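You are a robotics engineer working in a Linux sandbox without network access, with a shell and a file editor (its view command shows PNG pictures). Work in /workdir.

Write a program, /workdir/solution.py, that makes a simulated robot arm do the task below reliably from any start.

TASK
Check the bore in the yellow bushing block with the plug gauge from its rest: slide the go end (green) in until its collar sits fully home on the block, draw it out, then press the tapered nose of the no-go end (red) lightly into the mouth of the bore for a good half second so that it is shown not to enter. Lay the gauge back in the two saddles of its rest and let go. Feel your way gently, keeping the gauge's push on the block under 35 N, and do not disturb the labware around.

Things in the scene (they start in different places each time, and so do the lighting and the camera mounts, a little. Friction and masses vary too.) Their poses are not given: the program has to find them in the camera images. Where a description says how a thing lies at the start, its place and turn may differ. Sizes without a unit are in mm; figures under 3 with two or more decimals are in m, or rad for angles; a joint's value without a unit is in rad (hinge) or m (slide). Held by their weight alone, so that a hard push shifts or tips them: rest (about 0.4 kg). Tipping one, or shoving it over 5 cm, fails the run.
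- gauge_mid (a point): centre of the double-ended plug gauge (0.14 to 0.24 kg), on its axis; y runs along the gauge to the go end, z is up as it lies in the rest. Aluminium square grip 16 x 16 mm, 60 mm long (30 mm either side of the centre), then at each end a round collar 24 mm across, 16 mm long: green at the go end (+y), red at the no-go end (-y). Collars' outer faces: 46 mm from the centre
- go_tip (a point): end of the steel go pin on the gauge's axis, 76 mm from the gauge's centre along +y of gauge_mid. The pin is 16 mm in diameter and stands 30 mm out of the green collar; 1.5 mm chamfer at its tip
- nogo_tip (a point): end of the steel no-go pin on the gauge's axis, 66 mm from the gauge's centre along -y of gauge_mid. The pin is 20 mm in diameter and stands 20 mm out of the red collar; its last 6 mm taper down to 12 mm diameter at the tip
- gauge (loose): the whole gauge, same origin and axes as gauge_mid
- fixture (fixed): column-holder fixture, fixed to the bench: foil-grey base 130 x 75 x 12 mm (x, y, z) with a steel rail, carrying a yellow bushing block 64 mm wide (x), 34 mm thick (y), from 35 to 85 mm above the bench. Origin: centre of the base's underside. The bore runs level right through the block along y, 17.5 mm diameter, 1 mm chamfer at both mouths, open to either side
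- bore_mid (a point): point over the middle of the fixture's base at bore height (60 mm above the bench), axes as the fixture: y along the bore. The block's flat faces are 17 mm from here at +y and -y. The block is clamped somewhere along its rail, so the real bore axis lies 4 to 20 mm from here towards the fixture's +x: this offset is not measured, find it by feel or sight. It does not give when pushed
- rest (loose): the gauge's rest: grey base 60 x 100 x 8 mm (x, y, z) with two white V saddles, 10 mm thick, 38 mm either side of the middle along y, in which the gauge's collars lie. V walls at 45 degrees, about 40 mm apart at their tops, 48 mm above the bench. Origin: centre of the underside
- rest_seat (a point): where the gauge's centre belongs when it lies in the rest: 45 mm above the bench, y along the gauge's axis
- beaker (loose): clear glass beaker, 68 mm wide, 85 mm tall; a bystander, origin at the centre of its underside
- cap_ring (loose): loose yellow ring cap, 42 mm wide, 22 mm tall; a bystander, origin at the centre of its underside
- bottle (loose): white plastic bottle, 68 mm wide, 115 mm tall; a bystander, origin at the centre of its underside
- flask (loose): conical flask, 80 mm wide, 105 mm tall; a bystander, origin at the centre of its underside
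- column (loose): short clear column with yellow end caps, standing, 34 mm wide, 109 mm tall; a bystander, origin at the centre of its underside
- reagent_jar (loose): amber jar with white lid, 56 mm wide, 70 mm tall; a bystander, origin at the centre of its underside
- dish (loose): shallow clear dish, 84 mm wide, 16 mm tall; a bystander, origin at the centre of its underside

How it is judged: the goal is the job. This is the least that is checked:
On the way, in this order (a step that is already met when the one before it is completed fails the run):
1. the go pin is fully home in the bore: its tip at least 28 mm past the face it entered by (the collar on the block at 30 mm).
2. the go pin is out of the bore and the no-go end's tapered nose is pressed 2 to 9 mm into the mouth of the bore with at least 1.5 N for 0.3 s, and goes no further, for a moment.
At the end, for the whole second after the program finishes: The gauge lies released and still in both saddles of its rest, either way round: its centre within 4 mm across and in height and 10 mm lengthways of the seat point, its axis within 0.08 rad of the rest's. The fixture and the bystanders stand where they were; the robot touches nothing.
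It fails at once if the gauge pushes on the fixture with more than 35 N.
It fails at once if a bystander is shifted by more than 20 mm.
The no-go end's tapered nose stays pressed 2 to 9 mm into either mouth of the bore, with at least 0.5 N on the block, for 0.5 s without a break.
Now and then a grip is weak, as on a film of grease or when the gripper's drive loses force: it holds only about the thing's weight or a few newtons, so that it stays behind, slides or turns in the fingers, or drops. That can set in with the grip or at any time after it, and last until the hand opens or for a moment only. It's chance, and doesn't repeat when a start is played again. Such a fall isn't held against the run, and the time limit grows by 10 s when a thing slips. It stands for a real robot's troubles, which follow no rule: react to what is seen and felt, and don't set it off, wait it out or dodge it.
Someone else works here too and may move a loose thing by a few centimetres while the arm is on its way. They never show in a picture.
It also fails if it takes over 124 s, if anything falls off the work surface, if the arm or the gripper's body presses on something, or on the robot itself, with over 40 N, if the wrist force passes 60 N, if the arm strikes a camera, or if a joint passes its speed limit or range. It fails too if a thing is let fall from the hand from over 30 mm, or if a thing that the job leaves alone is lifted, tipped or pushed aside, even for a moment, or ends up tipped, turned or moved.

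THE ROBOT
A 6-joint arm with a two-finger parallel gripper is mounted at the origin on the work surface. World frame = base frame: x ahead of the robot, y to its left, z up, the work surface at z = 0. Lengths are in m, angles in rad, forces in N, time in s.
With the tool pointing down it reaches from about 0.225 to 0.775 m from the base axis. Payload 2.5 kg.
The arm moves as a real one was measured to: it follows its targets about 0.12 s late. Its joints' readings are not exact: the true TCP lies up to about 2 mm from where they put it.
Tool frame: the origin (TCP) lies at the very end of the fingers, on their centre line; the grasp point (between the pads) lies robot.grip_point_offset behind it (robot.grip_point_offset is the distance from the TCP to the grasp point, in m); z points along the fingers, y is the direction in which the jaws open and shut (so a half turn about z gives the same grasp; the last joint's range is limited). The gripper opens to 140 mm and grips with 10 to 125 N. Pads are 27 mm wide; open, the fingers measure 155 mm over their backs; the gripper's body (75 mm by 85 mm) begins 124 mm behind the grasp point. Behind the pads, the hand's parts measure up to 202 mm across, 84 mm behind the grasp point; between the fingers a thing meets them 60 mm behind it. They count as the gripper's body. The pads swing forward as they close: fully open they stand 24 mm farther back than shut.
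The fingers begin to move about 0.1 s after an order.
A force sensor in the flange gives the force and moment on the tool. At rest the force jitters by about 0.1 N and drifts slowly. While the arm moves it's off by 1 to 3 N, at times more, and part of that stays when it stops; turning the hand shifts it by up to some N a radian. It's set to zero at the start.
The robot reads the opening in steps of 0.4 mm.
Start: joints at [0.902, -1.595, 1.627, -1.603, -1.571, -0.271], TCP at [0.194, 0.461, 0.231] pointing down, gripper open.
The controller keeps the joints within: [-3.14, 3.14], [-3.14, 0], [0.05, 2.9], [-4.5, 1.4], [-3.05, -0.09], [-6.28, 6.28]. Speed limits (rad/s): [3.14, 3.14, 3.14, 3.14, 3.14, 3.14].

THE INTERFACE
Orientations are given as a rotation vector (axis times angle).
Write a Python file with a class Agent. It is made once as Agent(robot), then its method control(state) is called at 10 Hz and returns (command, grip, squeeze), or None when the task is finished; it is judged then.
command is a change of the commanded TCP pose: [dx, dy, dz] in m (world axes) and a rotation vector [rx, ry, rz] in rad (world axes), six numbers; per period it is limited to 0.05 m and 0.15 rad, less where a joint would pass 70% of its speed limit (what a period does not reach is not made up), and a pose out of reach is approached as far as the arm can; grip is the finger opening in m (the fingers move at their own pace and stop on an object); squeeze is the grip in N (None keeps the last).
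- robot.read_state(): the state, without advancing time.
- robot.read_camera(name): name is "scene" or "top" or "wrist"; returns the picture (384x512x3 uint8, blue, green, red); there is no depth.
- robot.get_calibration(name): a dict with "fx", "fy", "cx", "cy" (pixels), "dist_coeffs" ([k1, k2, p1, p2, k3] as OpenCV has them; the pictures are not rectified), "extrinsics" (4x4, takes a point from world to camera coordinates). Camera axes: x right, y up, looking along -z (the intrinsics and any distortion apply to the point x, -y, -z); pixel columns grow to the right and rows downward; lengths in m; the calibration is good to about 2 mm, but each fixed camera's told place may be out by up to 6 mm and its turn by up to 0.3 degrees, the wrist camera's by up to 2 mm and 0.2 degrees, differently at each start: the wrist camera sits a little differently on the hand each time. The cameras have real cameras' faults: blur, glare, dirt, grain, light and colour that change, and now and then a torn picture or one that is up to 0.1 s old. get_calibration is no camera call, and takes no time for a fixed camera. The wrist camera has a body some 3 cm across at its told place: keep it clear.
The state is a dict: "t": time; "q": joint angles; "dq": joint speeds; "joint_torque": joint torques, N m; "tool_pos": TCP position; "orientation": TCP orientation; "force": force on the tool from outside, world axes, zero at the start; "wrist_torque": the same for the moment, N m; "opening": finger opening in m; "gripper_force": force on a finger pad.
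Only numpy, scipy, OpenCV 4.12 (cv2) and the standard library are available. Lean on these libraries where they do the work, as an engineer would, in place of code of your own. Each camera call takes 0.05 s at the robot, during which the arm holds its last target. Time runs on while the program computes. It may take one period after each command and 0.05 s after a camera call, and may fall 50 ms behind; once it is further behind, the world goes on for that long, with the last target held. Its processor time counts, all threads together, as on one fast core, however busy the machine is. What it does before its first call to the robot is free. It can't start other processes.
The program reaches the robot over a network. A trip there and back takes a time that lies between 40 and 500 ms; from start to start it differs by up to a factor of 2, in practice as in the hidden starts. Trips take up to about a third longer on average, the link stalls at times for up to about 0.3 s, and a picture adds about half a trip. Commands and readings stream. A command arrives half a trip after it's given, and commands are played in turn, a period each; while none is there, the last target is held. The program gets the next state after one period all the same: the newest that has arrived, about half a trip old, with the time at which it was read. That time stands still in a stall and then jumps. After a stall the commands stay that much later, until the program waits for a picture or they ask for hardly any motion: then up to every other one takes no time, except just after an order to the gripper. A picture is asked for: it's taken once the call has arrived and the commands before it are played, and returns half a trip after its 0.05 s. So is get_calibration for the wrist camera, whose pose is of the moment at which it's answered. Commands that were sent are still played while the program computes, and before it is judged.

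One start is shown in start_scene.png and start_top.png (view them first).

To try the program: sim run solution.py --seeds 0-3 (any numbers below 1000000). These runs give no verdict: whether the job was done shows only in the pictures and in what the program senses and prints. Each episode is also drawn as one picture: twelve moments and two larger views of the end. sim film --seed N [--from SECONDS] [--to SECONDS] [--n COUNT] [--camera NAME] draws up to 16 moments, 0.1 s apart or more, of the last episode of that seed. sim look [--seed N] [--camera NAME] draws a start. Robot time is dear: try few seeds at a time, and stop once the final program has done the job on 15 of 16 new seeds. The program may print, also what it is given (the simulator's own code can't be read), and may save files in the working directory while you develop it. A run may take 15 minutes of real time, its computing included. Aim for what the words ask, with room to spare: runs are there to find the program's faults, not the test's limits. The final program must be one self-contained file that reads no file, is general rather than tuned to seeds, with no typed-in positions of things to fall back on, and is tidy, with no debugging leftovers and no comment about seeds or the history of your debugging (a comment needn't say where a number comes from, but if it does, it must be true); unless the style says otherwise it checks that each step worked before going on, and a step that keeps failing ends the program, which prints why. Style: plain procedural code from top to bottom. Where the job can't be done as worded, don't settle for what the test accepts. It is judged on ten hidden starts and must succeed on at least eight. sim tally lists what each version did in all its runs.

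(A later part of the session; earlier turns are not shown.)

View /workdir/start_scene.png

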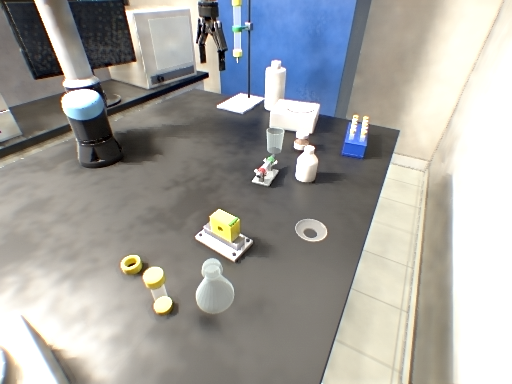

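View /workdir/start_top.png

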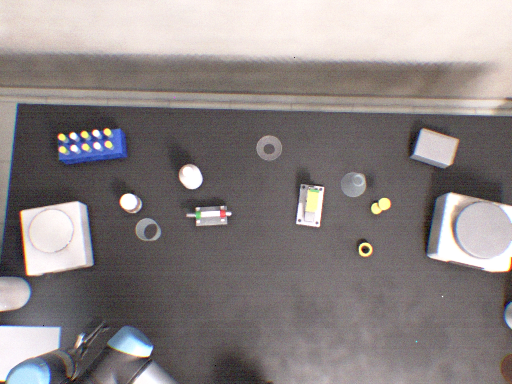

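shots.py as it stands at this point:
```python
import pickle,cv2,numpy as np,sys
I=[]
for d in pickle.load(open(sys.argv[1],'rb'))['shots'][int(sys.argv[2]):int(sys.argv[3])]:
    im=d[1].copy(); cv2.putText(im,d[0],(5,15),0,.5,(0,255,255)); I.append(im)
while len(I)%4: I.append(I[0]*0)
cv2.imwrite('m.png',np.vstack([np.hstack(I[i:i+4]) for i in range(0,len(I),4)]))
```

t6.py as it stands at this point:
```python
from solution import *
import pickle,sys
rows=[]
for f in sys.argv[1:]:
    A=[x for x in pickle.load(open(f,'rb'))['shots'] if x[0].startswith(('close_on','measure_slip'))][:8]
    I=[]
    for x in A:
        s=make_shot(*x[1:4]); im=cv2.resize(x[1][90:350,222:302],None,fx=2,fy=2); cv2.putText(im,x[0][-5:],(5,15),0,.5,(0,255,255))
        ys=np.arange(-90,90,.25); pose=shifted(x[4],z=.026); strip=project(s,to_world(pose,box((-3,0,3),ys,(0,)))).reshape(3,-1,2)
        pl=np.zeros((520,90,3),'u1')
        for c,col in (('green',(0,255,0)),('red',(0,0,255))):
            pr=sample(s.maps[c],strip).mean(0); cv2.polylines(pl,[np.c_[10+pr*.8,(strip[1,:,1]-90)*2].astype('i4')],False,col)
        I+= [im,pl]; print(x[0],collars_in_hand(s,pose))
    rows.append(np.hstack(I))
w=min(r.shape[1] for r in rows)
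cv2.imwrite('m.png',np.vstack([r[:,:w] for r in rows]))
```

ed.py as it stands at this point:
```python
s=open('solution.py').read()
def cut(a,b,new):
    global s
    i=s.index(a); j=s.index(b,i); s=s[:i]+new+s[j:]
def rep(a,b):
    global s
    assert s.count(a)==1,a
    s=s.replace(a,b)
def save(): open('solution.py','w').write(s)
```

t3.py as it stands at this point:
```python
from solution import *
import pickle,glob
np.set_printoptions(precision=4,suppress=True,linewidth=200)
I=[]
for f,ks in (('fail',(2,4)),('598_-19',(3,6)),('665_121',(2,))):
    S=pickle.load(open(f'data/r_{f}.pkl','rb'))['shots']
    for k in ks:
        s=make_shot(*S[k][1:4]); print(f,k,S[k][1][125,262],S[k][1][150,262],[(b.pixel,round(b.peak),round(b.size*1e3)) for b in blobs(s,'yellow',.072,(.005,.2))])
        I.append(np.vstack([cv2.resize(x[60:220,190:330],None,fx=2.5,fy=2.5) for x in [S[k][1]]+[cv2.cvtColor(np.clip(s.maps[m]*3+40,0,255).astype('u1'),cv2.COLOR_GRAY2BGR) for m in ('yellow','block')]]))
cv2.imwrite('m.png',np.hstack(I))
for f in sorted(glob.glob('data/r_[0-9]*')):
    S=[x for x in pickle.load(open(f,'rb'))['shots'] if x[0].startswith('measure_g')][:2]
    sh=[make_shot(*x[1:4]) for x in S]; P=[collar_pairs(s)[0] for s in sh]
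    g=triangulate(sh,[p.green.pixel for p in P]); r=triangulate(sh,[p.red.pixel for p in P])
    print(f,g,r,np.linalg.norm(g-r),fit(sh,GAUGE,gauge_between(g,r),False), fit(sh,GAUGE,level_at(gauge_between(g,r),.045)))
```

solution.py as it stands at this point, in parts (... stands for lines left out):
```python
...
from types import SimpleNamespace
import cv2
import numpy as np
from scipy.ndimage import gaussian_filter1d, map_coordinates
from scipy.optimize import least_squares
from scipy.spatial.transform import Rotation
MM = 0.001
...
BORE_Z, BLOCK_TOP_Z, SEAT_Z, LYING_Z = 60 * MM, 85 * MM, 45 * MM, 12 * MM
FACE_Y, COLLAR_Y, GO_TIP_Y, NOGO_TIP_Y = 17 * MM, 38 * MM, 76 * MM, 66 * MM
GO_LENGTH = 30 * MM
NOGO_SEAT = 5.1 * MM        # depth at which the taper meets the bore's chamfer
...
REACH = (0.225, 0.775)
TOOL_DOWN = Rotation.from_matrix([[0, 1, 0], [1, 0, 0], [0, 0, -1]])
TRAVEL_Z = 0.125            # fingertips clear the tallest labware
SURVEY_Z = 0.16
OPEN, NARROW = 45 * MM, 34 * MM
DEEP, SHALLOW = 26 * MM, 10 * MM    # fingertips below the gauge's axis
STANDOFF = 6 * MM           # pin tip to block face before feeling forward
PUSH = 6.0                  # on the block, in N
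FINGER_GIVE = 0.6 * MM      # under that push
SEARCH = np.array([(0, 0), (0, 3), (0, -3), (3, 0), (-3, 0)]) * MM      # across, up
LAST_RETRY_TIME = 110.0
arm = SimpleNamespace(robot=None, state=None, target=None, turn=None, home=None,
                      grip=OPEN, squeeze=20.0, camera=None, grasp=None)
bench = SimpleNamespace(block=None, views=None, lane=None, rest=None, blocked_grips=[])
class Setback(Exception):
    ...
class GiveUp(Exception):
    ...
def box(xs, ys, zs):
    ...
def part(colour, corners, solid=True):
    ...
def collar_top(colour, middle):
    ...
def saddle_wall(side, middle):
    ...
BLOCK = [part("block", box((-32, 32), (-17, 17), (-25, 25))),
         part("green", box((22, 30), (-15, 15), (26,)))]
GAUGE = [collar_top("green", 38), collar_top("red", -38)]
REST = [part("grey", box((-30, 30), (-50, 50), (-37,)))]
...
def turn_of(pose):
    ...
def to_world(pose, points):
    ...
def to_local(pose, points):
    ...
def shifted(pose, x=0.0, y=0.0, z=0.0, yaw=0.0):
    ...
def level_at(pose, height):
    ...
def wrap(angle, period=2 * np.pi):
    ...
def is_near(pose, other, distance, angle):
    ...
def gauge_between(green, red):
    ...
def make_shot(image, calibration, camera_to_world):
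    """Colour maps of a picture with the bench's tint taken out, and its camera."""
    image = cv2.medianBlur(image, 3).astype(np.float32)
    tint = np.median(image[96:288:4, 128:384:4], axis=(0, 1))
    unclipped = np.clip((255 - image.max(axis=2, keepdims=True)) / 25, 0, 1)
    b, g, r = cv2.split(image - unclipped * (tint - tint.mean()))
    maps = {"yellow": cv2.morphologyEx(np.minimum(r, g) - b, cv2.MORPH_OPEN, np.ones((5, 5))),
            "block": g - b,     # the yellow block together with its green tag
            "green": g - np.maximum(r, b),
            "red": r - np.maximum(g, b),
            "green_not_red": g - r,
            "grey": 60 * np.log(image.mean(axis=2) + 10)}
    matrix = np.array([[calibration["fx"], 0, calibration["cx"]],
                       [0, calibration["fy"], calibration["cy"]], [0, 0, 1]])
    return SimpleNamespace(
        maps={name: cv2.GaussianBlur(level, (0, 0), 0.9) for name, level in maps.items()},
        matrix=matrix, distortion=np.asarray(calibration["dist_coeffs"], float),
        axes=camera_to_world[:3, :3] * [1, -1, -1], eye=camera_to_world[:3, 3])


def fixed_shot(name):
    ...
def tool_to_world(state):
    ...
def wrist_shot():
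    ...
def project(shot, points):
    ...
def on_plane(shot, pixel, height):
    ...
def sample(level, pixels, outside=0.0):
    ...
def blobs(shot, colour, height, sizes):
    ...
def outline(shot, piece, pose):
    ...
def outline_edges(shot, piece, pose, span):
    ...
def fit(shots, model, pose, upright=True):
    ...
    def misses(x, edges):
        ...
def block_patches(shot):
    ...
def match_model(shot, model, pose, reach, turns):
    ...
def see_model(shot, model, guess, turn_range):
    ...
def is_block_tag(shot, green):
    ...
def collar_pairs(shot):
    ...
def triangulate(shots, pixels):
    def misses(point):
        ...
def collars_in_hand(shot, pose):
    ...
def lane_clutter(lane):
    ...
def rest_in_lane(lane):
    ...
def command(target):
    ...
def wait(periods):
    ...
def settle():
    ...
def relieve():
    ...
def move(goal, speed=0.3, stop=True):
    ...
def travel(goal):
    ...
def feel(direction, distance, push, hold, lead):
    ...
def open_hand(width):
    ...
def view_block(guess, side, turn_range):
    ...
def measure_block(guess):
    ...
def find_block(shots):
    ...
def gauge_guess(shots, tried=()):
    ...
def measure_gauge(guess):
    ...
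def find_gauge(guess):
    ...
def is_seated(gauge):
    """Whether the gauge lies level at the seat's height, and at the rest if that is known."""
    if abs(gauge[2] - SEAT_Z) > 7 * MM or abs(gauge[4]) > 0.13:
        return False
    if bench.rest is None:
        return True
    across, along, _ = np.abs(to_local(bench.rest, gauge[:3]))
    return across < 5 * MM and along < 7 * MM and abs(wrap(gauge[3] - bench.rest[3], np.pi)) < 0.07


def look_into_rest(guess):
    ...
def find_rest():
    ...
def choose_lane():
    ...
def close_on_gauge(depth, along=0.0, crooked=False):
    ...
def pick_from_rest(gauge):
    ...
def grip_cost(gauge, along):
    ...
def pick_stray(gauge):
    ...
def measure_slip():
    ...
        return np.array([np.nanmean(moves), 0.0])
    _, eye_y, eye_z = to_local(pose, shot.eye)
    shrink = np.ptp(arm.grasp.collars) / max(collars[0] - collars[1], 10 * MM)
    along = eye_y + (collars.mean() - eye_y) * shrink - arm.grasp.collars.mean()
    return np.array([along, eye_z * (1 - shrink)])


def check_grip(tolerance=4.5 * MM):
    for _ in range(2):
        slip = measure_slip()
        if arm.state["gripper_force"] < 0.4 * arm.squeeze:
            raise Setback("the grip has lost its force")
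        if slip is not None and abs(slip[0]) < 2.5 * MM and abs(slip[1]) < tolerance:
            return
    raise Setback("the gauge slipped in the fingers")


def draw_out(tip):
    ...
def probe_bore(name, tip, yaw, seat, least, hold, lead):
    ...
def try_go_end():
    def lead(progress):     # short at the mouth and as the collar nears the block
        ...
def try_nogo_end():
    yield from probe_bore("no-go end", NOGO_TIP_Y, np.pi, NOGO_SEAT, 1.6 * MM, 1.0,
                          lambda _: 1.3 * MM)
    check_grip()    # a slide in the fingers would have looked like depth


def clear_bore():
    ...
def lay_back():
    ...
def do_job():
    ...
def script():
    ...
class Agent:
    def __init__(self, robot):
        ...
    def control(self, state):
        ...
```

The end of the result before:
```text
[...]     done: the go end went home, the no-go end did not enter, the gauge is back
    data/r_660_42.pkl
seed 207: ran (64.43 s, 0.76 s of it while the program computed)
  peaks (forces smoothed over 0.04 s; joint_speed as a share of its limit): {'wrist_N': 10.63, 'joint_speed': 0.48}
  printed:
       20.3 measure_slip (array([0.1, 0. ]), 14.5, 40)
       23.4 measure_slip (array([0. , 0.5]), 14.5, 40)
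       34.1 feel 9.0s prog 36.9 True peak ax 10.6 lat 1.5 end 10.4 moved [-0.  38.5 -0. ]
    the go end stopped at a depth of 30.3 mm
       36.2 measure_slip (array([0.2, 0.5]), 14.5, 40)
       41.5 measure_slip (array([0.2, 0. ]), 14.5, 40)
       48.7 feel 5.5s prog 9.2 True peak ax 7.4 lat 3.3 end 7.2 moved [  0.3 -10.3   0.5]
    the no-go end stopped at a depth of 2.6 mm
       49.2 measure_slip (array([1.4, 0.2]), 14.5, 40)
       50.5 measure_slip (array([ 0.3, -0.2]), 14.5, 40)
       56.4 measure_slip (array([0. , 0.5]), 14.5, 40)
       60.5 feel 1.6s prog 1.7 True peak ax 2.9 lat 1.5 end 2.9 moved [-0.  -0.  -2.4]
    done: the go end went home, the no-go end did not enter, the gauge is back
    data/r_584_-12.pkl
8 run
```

```bash
cd /workdir; sed -n '/^seed 203/,/59.1/p' b1.txt | cut -c1-120; grep -h "lane_cl\|fit ('R" b1.txt | cut -c1-100; python3 shots.py data/r_619_-95.pkl 0 20; cp m.png m1.png; python3 t6.py data/r_503_-124.pkl; sim film --seed 202 --from 31.8 --to 46.3 --n 2 --camera wrist
```

View /workdir/m1.png

View /workdir/m.png

```text
seed 203: ran (107.36 s, 1.36 s of it while the program computed)
  peaks (forces smoothed over 0.04 s; joint_speed as a share of its limit): {'wrist_N': 10.17, 'joint_speed': 0.44}
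  printed:
       5.6 fit ('B', array([ 0.6189, -0.0962,  0.06  , -0.1262,  0.    ]), 0.84)
       7.7 fit ('B', array([ 0.619 , -0.0958,  0.06  , -0.1295,  0.    ]), 0.9)
       12.3 fit ('B', array([ 0.6183, -0.0943,  0.06  , -0.1237,  0.    ]), 0.91)
       17.1 fit ('G', array([0.4728, 0.042 , 0.0227, 0.0726, 0.21  ]), 0.36)
       20.8 fit ('G', array([ 0.4729,  0.0446,  0.0411,  0.1114, -0.0318]), 0.89)
       24.7 fit ('G', array([0.4723, 0.0435, 0.0307, 0.0895, 0.1581]), 0.48)
       28.4 fit ('G', array([ 0.4729,  0.0445,  0.0412,  0.1115, -0.0375]), 0.89)
       32.3 fit ('G', array([0.4744, 0.0397, 0.0099, 0.0168, 0.0003]), 0.44)
       36.9 fit ('G', array([ 0.4731,  0.0434,  0.0347,  0.0864, -0.1051]), 0.78)
       40.6 fit ('G', array([ 0.4729,  0.0446,  0.0411,  0.1124, -0.0362]), 0.88)
       44.4 fit ('G', array([ 0.4733,  0.0439,  0.0364,  0.0891, -0.0808]), 0.89)
       48.2 fit ('G', array([ 0.4729,  0.0446,  0.0413,  0.1119, -0.0376]), 0.89)
       52.0 fit ('G', array([0.4726, 0.0447, 0.0409, 0.1069, 0.0092]), 0.91)
       54.4 fit ('G', array([0.4729, 0.0456, 0.045 , 0.1092, 0.    ]), 0.79)
       54.4 fit ('G', array([ 0.463 ,  0.0451,  0.045 , -0.1308,  0.    ]), 0.4)
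       54.4 lane_clutter (1, False)
       54.4 lane_clutter (2, False)
       59.1 measure_slip (array([0.1, 0. ]), 14.5, 40)
seed 203 drawn, picture: /workdir/pics/film_31_203.png
seed 204 drawn, picture: /workdir/pics/film_31_204.png
seed 205 drawn, picture: /workdir/pics/film_31_205.png
seed 206 drawn, picture: /workdir/pics/film_31_206.png
seed 207 drawn, picture: /workdir/pics/film_31_207.png
8 run
       19.4 lane_clutter (1, False)
       19.4 lane_clutter (3, False)
       58.5 fit ('R', array([ 0.5497,  0.0703,  0.045 , -0.2037,  0.    ]), 0.75)
       17.4 lane_clutter (1, False)
       17.4 lane_clutter (8, False)
       60.1 fit ('R', array([ 0.4708, -0.1611,  0.045 ,  0.1929,  0.    ]), 0.65)
       16.0 lane_clutter (2, False)
       16.0 lane_clutter (0, True)
       52.8 fit ('R', array([ 0.4704,  0.0612,  0.045 , -0.1387,  0.    ]), 0.66)
       54.4 lane_clutter (1, False)
       54.4 lane_clutter (2, False)
       97.7 fit ('R', array([0.4738, 0.0454, 0.045 , 0.1119, 0.    ]), 0.72)
       15.5 lane_clutter (1, False)
       15.5 lane_clutter (2, False)
       54.8 fit ('R', array([ 0.4553, -0.1237,  0.045 ,  0.2492,  0.    ]), 0.83)
       18.1 lane_clutter (7, False)
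       18.1 lane_clutter (1, False)
       62.5 fit ('R', array([ 0.4973,  0.0372,  0.045 , -0.0562,  0.    ]), 0.79)
       15.2 lane_clutter (3, False)
       15.2 lane_clutter (8, False)
       52.7 fit ('R', array([0.4495, 0.0322, 0.045 , 0.0785, 0.    ]), 0.84)
       16.3 lane_clutter (4, False)
       16.3 lane_clutter (1, True)
       55.8 fit ('R', array([0.5539, 0.1817, 0.045 , 0.0914, 0.    ]), 0.82)
close_on_gauge 18.6 [ 0.0356 -0.0453]
measure_slip 19.8 [ 0.0357 -0.0452]
measure_slip 22.8 [ 0.0354 -0.0439]
measure_slip 34.5 [ 0.0355 -0.0439]
measure_slip 39.5 [ 0.0351 -0.0448]
measure_slip 46.8 [ 0.0363 -0.0443]
measure_slip 48.0 [ 0.0351 -0.0446]
measure_slip 53.2 [ 0.0355 -0.0452]
picture: /workdir/pics/part_2_202.png
```

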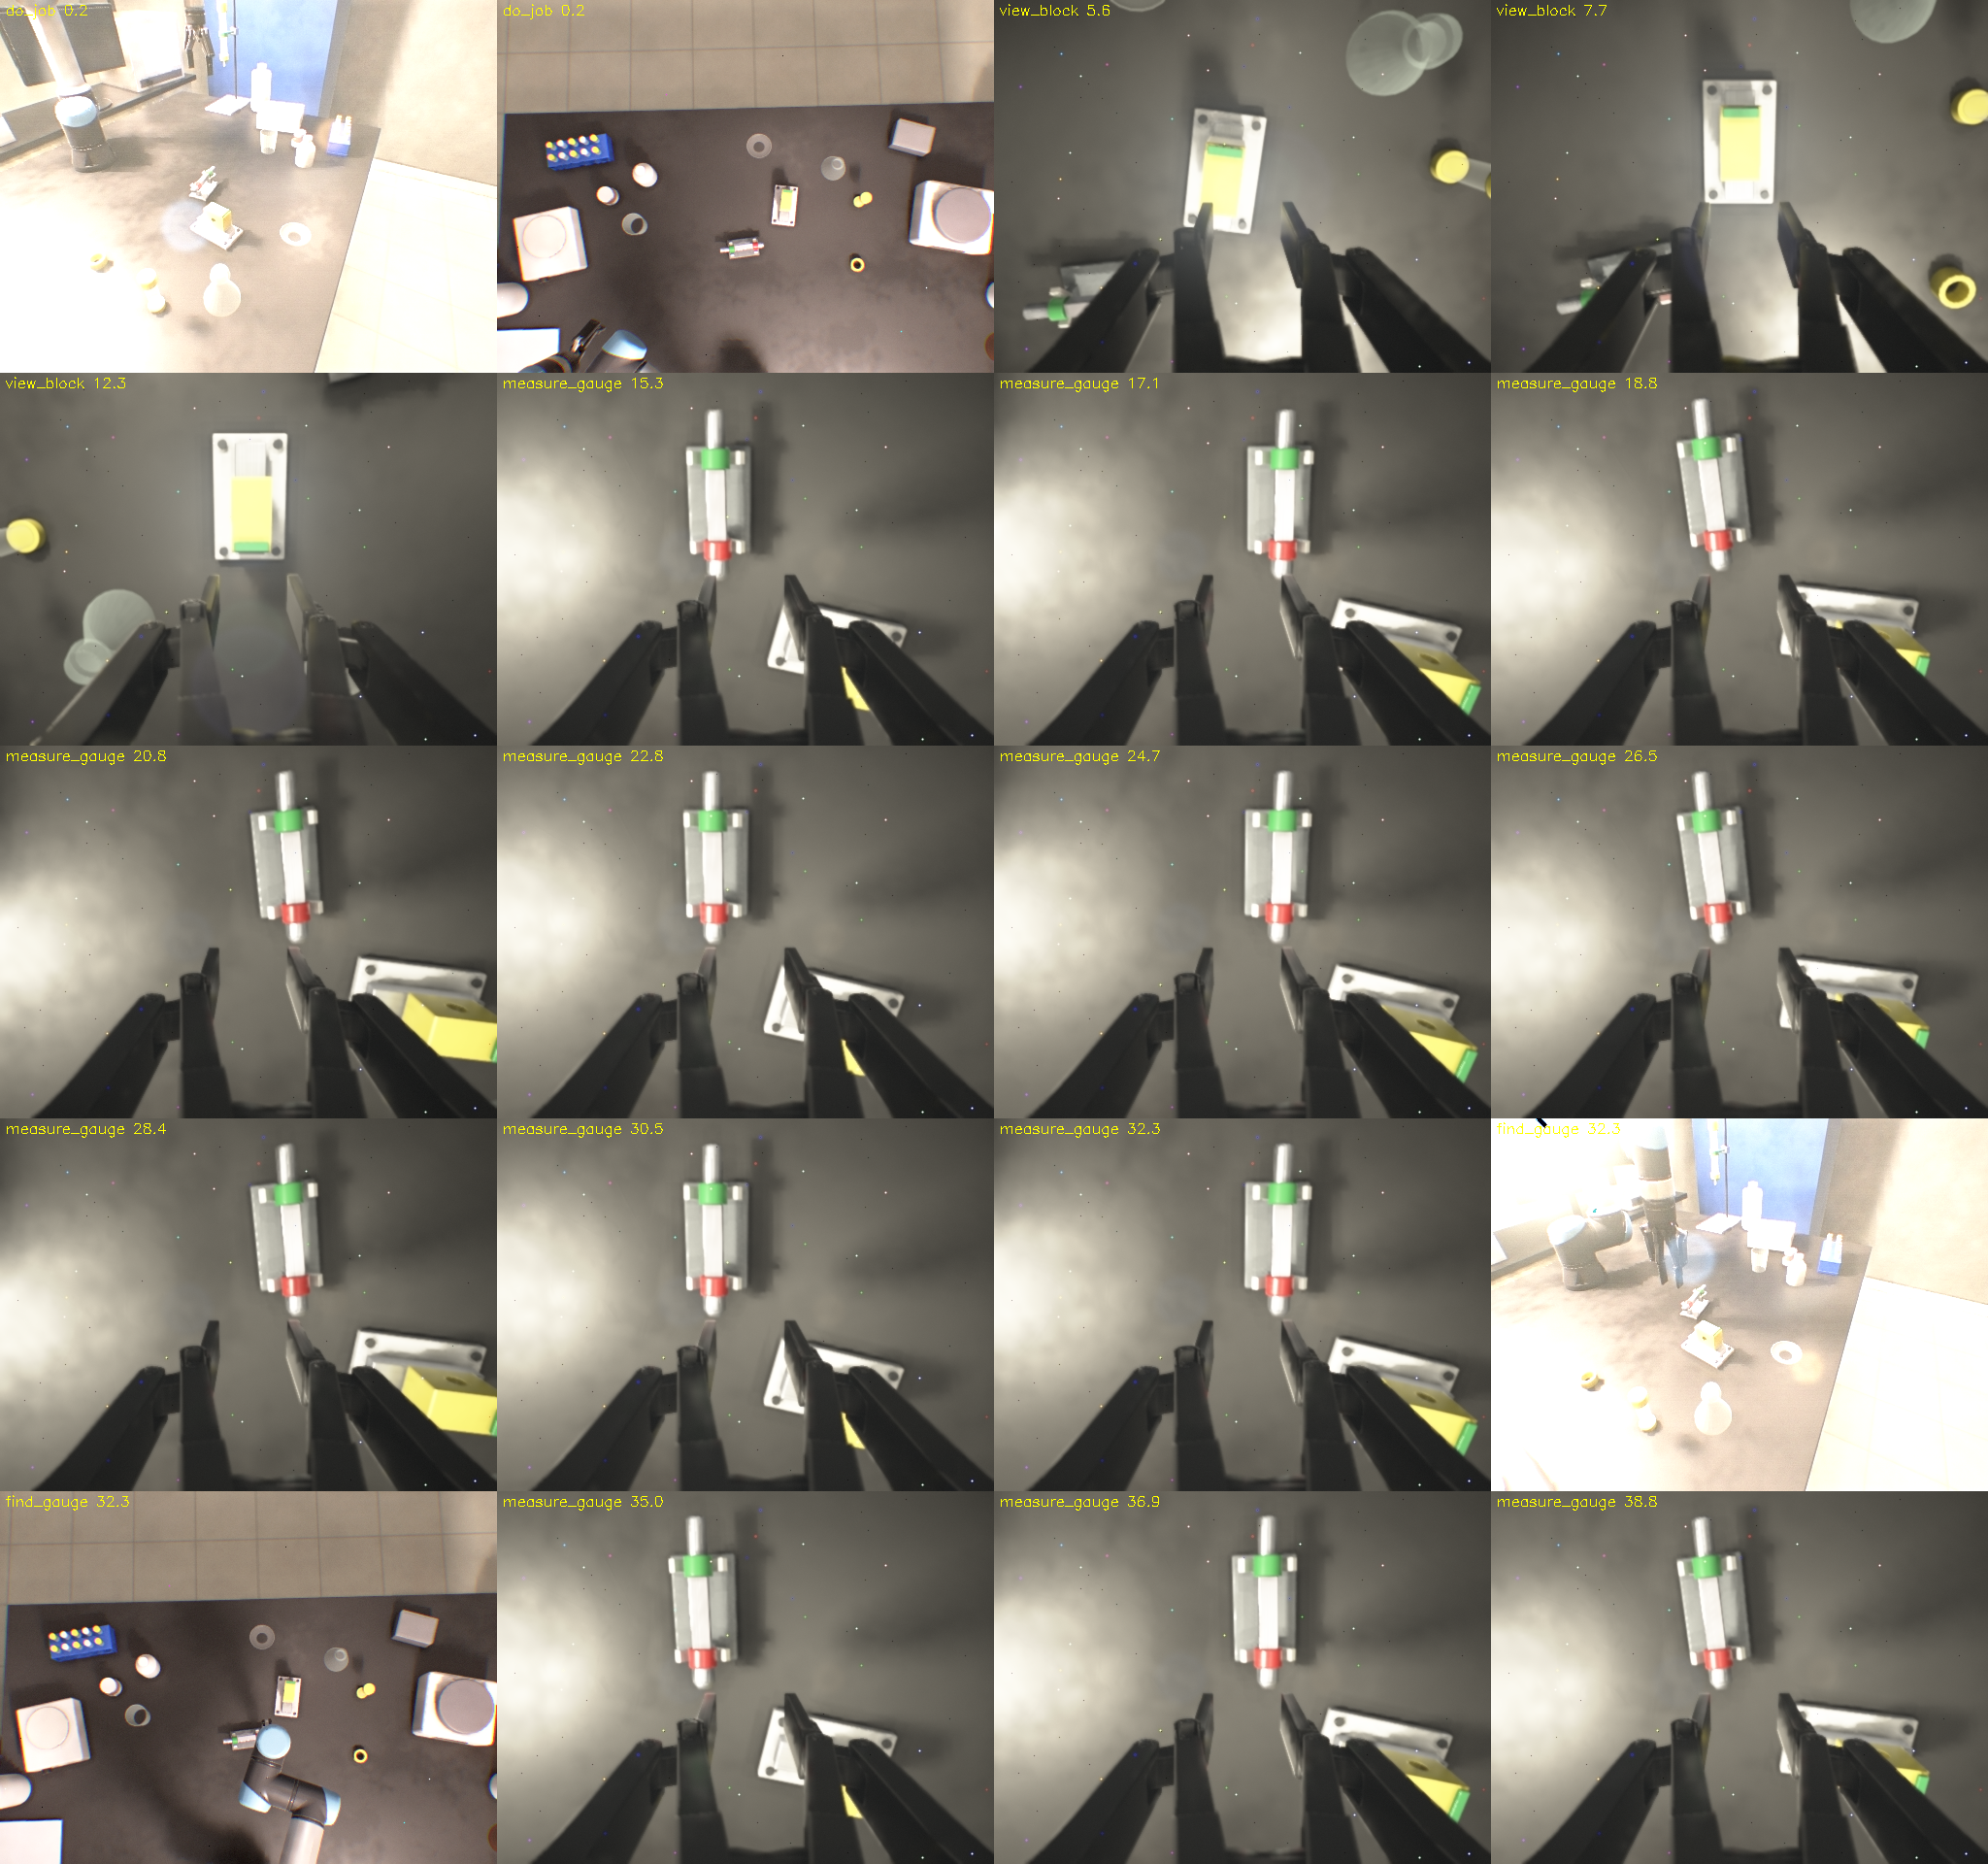

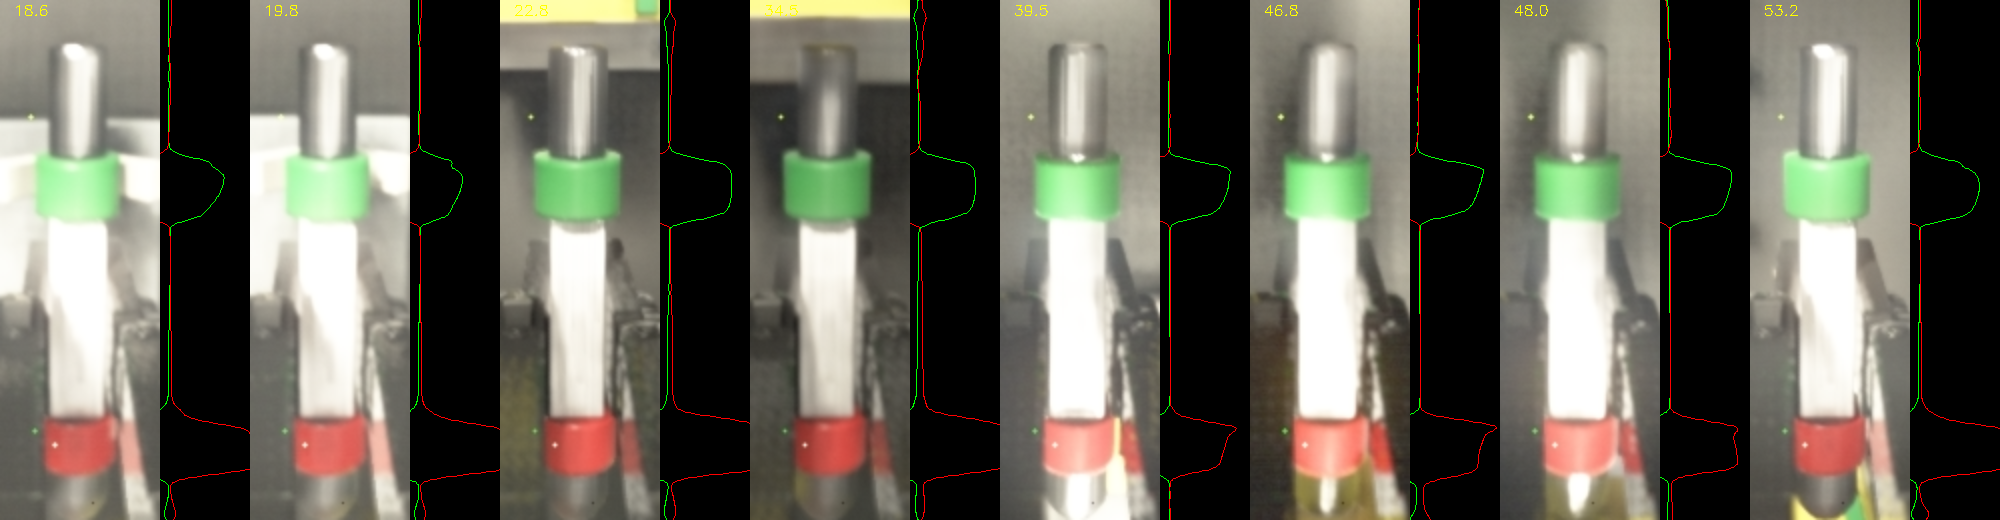

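```bash
cd /workdir; python3 - <<'E'
from ed import *
rep('''            "green": g - np.maximum(r, b),
            "red": r - np.maximum(g, b),
''','''            "green": cv2.morphologyEx(g - np.maximum(r, b), cv2.MORPH_CLOSE, streak),
            "red": cv2.morphologyEx(r - np.maximum(g, b), cv2.MORPH_CLOSE, streak),
''')
rep('''    maps = {"yellow"''','''    streak = np.ones((7, 7))    # closes the bright streak that can cut a collar in two
    maps = {"yellow"''')
rep("abs(gauge[2] - SEAT_Z) > 7 * MM","abs(gauge[2] - SEAT_Z) > 10 * MM")
rep("def check_grip(tolerance=4.5 * MM)","def check_grip(tolerance=6.5 * MM)")
rep("abs(slip[0]) < 2.5 * MM","abs(slip[0]) < 3 * MM")
rep("NOGO_SEAT, 1.6 * MM","NOGO_SEAT, 1.2 * MM")
save()
E
cat > t9.py <<'E'
import solution
from solution import *
import pickle,glob
np.set_printoptions(precision=3,suppress=True,linewidth=200)
for f in sorted(glob.glob('data/r_[0-9]*')):
    A=pickle.load(open(f,'rb'))['shots']; solution.bench.block=A[-1][6]
    fx=[make_shot(*x[1:4]) for x in A[:2]]
    S=[x for x in A if x[0].startswith('measure_g')]
    out=[]
    for k in range(0,len(S)-1 if '619' in f else 1,2):
        sh=[make_shot(*x[1:4]) for x in S[k:k+2]]; P=[collar_pairs(s)[0] for s in sh]
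        g=triangulate(sh,[p.green.pixel for p in P]); r=triangulate(sh,[p.red.pixel for p in P])
        p,m=fit(sh,GAUGE,gauge_between(g,r),False); out.append((round(np.linalg.norm(g-r)/.076,3),p[2:],round(m,2)))
    L=[]
    for x in [x for x in A if x[0].startswith('look_into')]:
        s=make_shot(*x[1:4]); q=collar_pairs(s)[0]; L.append((round(np.linalg.norm(q.green.centre-q.red.centre)*1e3,1),round(fit([s],GAUGE,q.pose)[1],2)))
    print(f[7:-4],*['%s %s %s'%o for o in out],'|',*['%s/%s'%l for l in L],'| coarse',[[(int(q.score),int(np.hypot(*(q.pose-p)[:2])*1e3)) for q in collar_pairs(s)[:2]] for s in fx],[[int(np.hypot(*(q.centre-A[-1][6][:3])[:2])*1e3) for q in block_patches(s)[:1]] for s in fx])
E
python3 t9.py
```

View /workdir/pics/part_2_202.png

```text
503_-124 1.032 [ 0.045 -0.136  0.001] 0.94 | 79.1/0.82 78.9/0.82 | coarse [[(14, 1), (9, 482)], [(71, 2)]] [[9], [3]]
537_-37 1.021 [0.043 0.231 0.   ] 0.95 | 78.2/0.9 78.2/0.89 | coarse [[(72, 7)], [(25, 4), (7, 731)]] [[17], [357]]
541_-91 1.019 [ 0.041  0.255 -0.032] 0.94 | 78.4/0.75 | coarse [[(52, 12)], [(59, 7)]] [[12], [4]]
548_69 1.027 [ 0.044  0.107 -0.02 ] 0.98 | 78.7/0.85 79.3/0.86 | coarse [[(54, 4), (6, 406)], [(74, 10), (20, 717)]] [[37], [9]]
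550_-85 1.159 [ 0.045  0.125 -0.037] 0.83 | 78.2/0.73 77.9/0.78 | coarse [[(39, 5), (9, 435)], [(61, 10), (11, 440)]] [[15], [13]]
584_-12 1.026 [ 0.044  0.089 -0.021] 0.93 | 78.2/0.85 78.5/0.9 | coarse [[(55, 8)], [(55, 5)]] [[17], [11]]
591_124 1.027 [ 0.044  0.1   -0.028] 0.92 | 79.2/0.81 79.2/0.82 | coarse [[(24, 13)], [(48, 11), (13, 634)]] [[6], [12]]
598_-19 1.089 [ 0.043 -0.093  0.012] 0.96 | | coarse [[(50, 3)], [(54, 10), (8, 62)]] [[31], [6]]
619_-95 1.022 [ 0.041  0.112 -0.037] 0.92 1.018 [ 0.041  0.111 -0.036] 0.92 1.019 [ 0.041  0.111 -0.027] 0.91 1.018 [ 0.041  0.112 -0.043] 0.92 1.019 [ 0.041  0.111 -0.025] 0.89 1.014 [ 0.041  0.113 -0.026] 0.93 1.018 [ 0.041  0.113 -0.041] 0.89 1.021 [ 0.041  0.11  -0.025] 0.9 1.02 [ 0.041  0.112 -0.04 ] 0.91 1.019 [ 0.041  0.111 -0.024] 0.91 | 77.5/0.8 77.6/0.81 | coarse [[(27, 9)], [(76, 9), (10, 515)]] [[38], [11]]
643_-121 1.018 [ 0.043  0.246 -0.049] 0.87 | 78.9/0.82 78.9/0.83 | coarse [[(46, 6)], [(83, 2)]] [[26], [5]]
658_84 1.024 [ 0.043  0.247 -0.004] 0.95 | 78.4/0.88 78.4/0.87 | coarse [[(70, 2)], [(58, 7)]] [[21], [5]]
660_42 1.026 [ 0.044  0.072 -0.005] 0.92 | 78.2/0.81 78.0/0.79 | coarse [[(39, 6)], [(67, 2), (7, 486)]] [[17], [7]]
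665_121 1.056 [ 0.045 -0.002 -0.005] 0.89 | | coarse [[(37, 5)], [(59, 2), (18, 469)]] [[18], [3]]
670_50 1.033 [ 0.045  0.064 -0.016] 0.96 | 78.7/0.83 78.7/0.87 78.7/0.89 | coarse [[(50, 16)], [(68, 12)]] [[16], [9]]
687_-148 1.028 [ 0.044 -0.052 -0.035] 0.92 | 78.7/0.85 78.9/0.91 | coarse [[(66, 12)], [(57, 2), (5, 414)]] [[16], [4]]
695_24 1.02 [ 0.044  0.078 -0.03 ] 0.9 | 78.8/0.79 79.2/0.83 79.1/0.78 | coarse [[(48, 5), (3, 393)], [(70, 7)]] [[18], [12]]
697_15 1.026 [ 0.045 -0.211 -0.021] 0.96 | 78.0/0.75 78.2/0.74 | coarse [[(56, 5)], [(70, 8)]] [[14], [12]]
700_37 1.019 [ 0.044  0.234 -0.034] 0.91 | | coarse [[(32, 13), (8, 353)], [(63, 8)]] [[9], [6]]
716_-20 1.02 [ 0.042  0.199 -0.04 ] 0.87 | 78.3/0.79 78.4/0.77 | coarse [[(56, 9), (8, 265)], [(68, 3)]] [[11], [7]]
726_85 1.028 [ 0.044 -0.224 -0.052] 0.88 | | coarse [[(45, 5)], [(74, 7)]] [[20], [10]]
```

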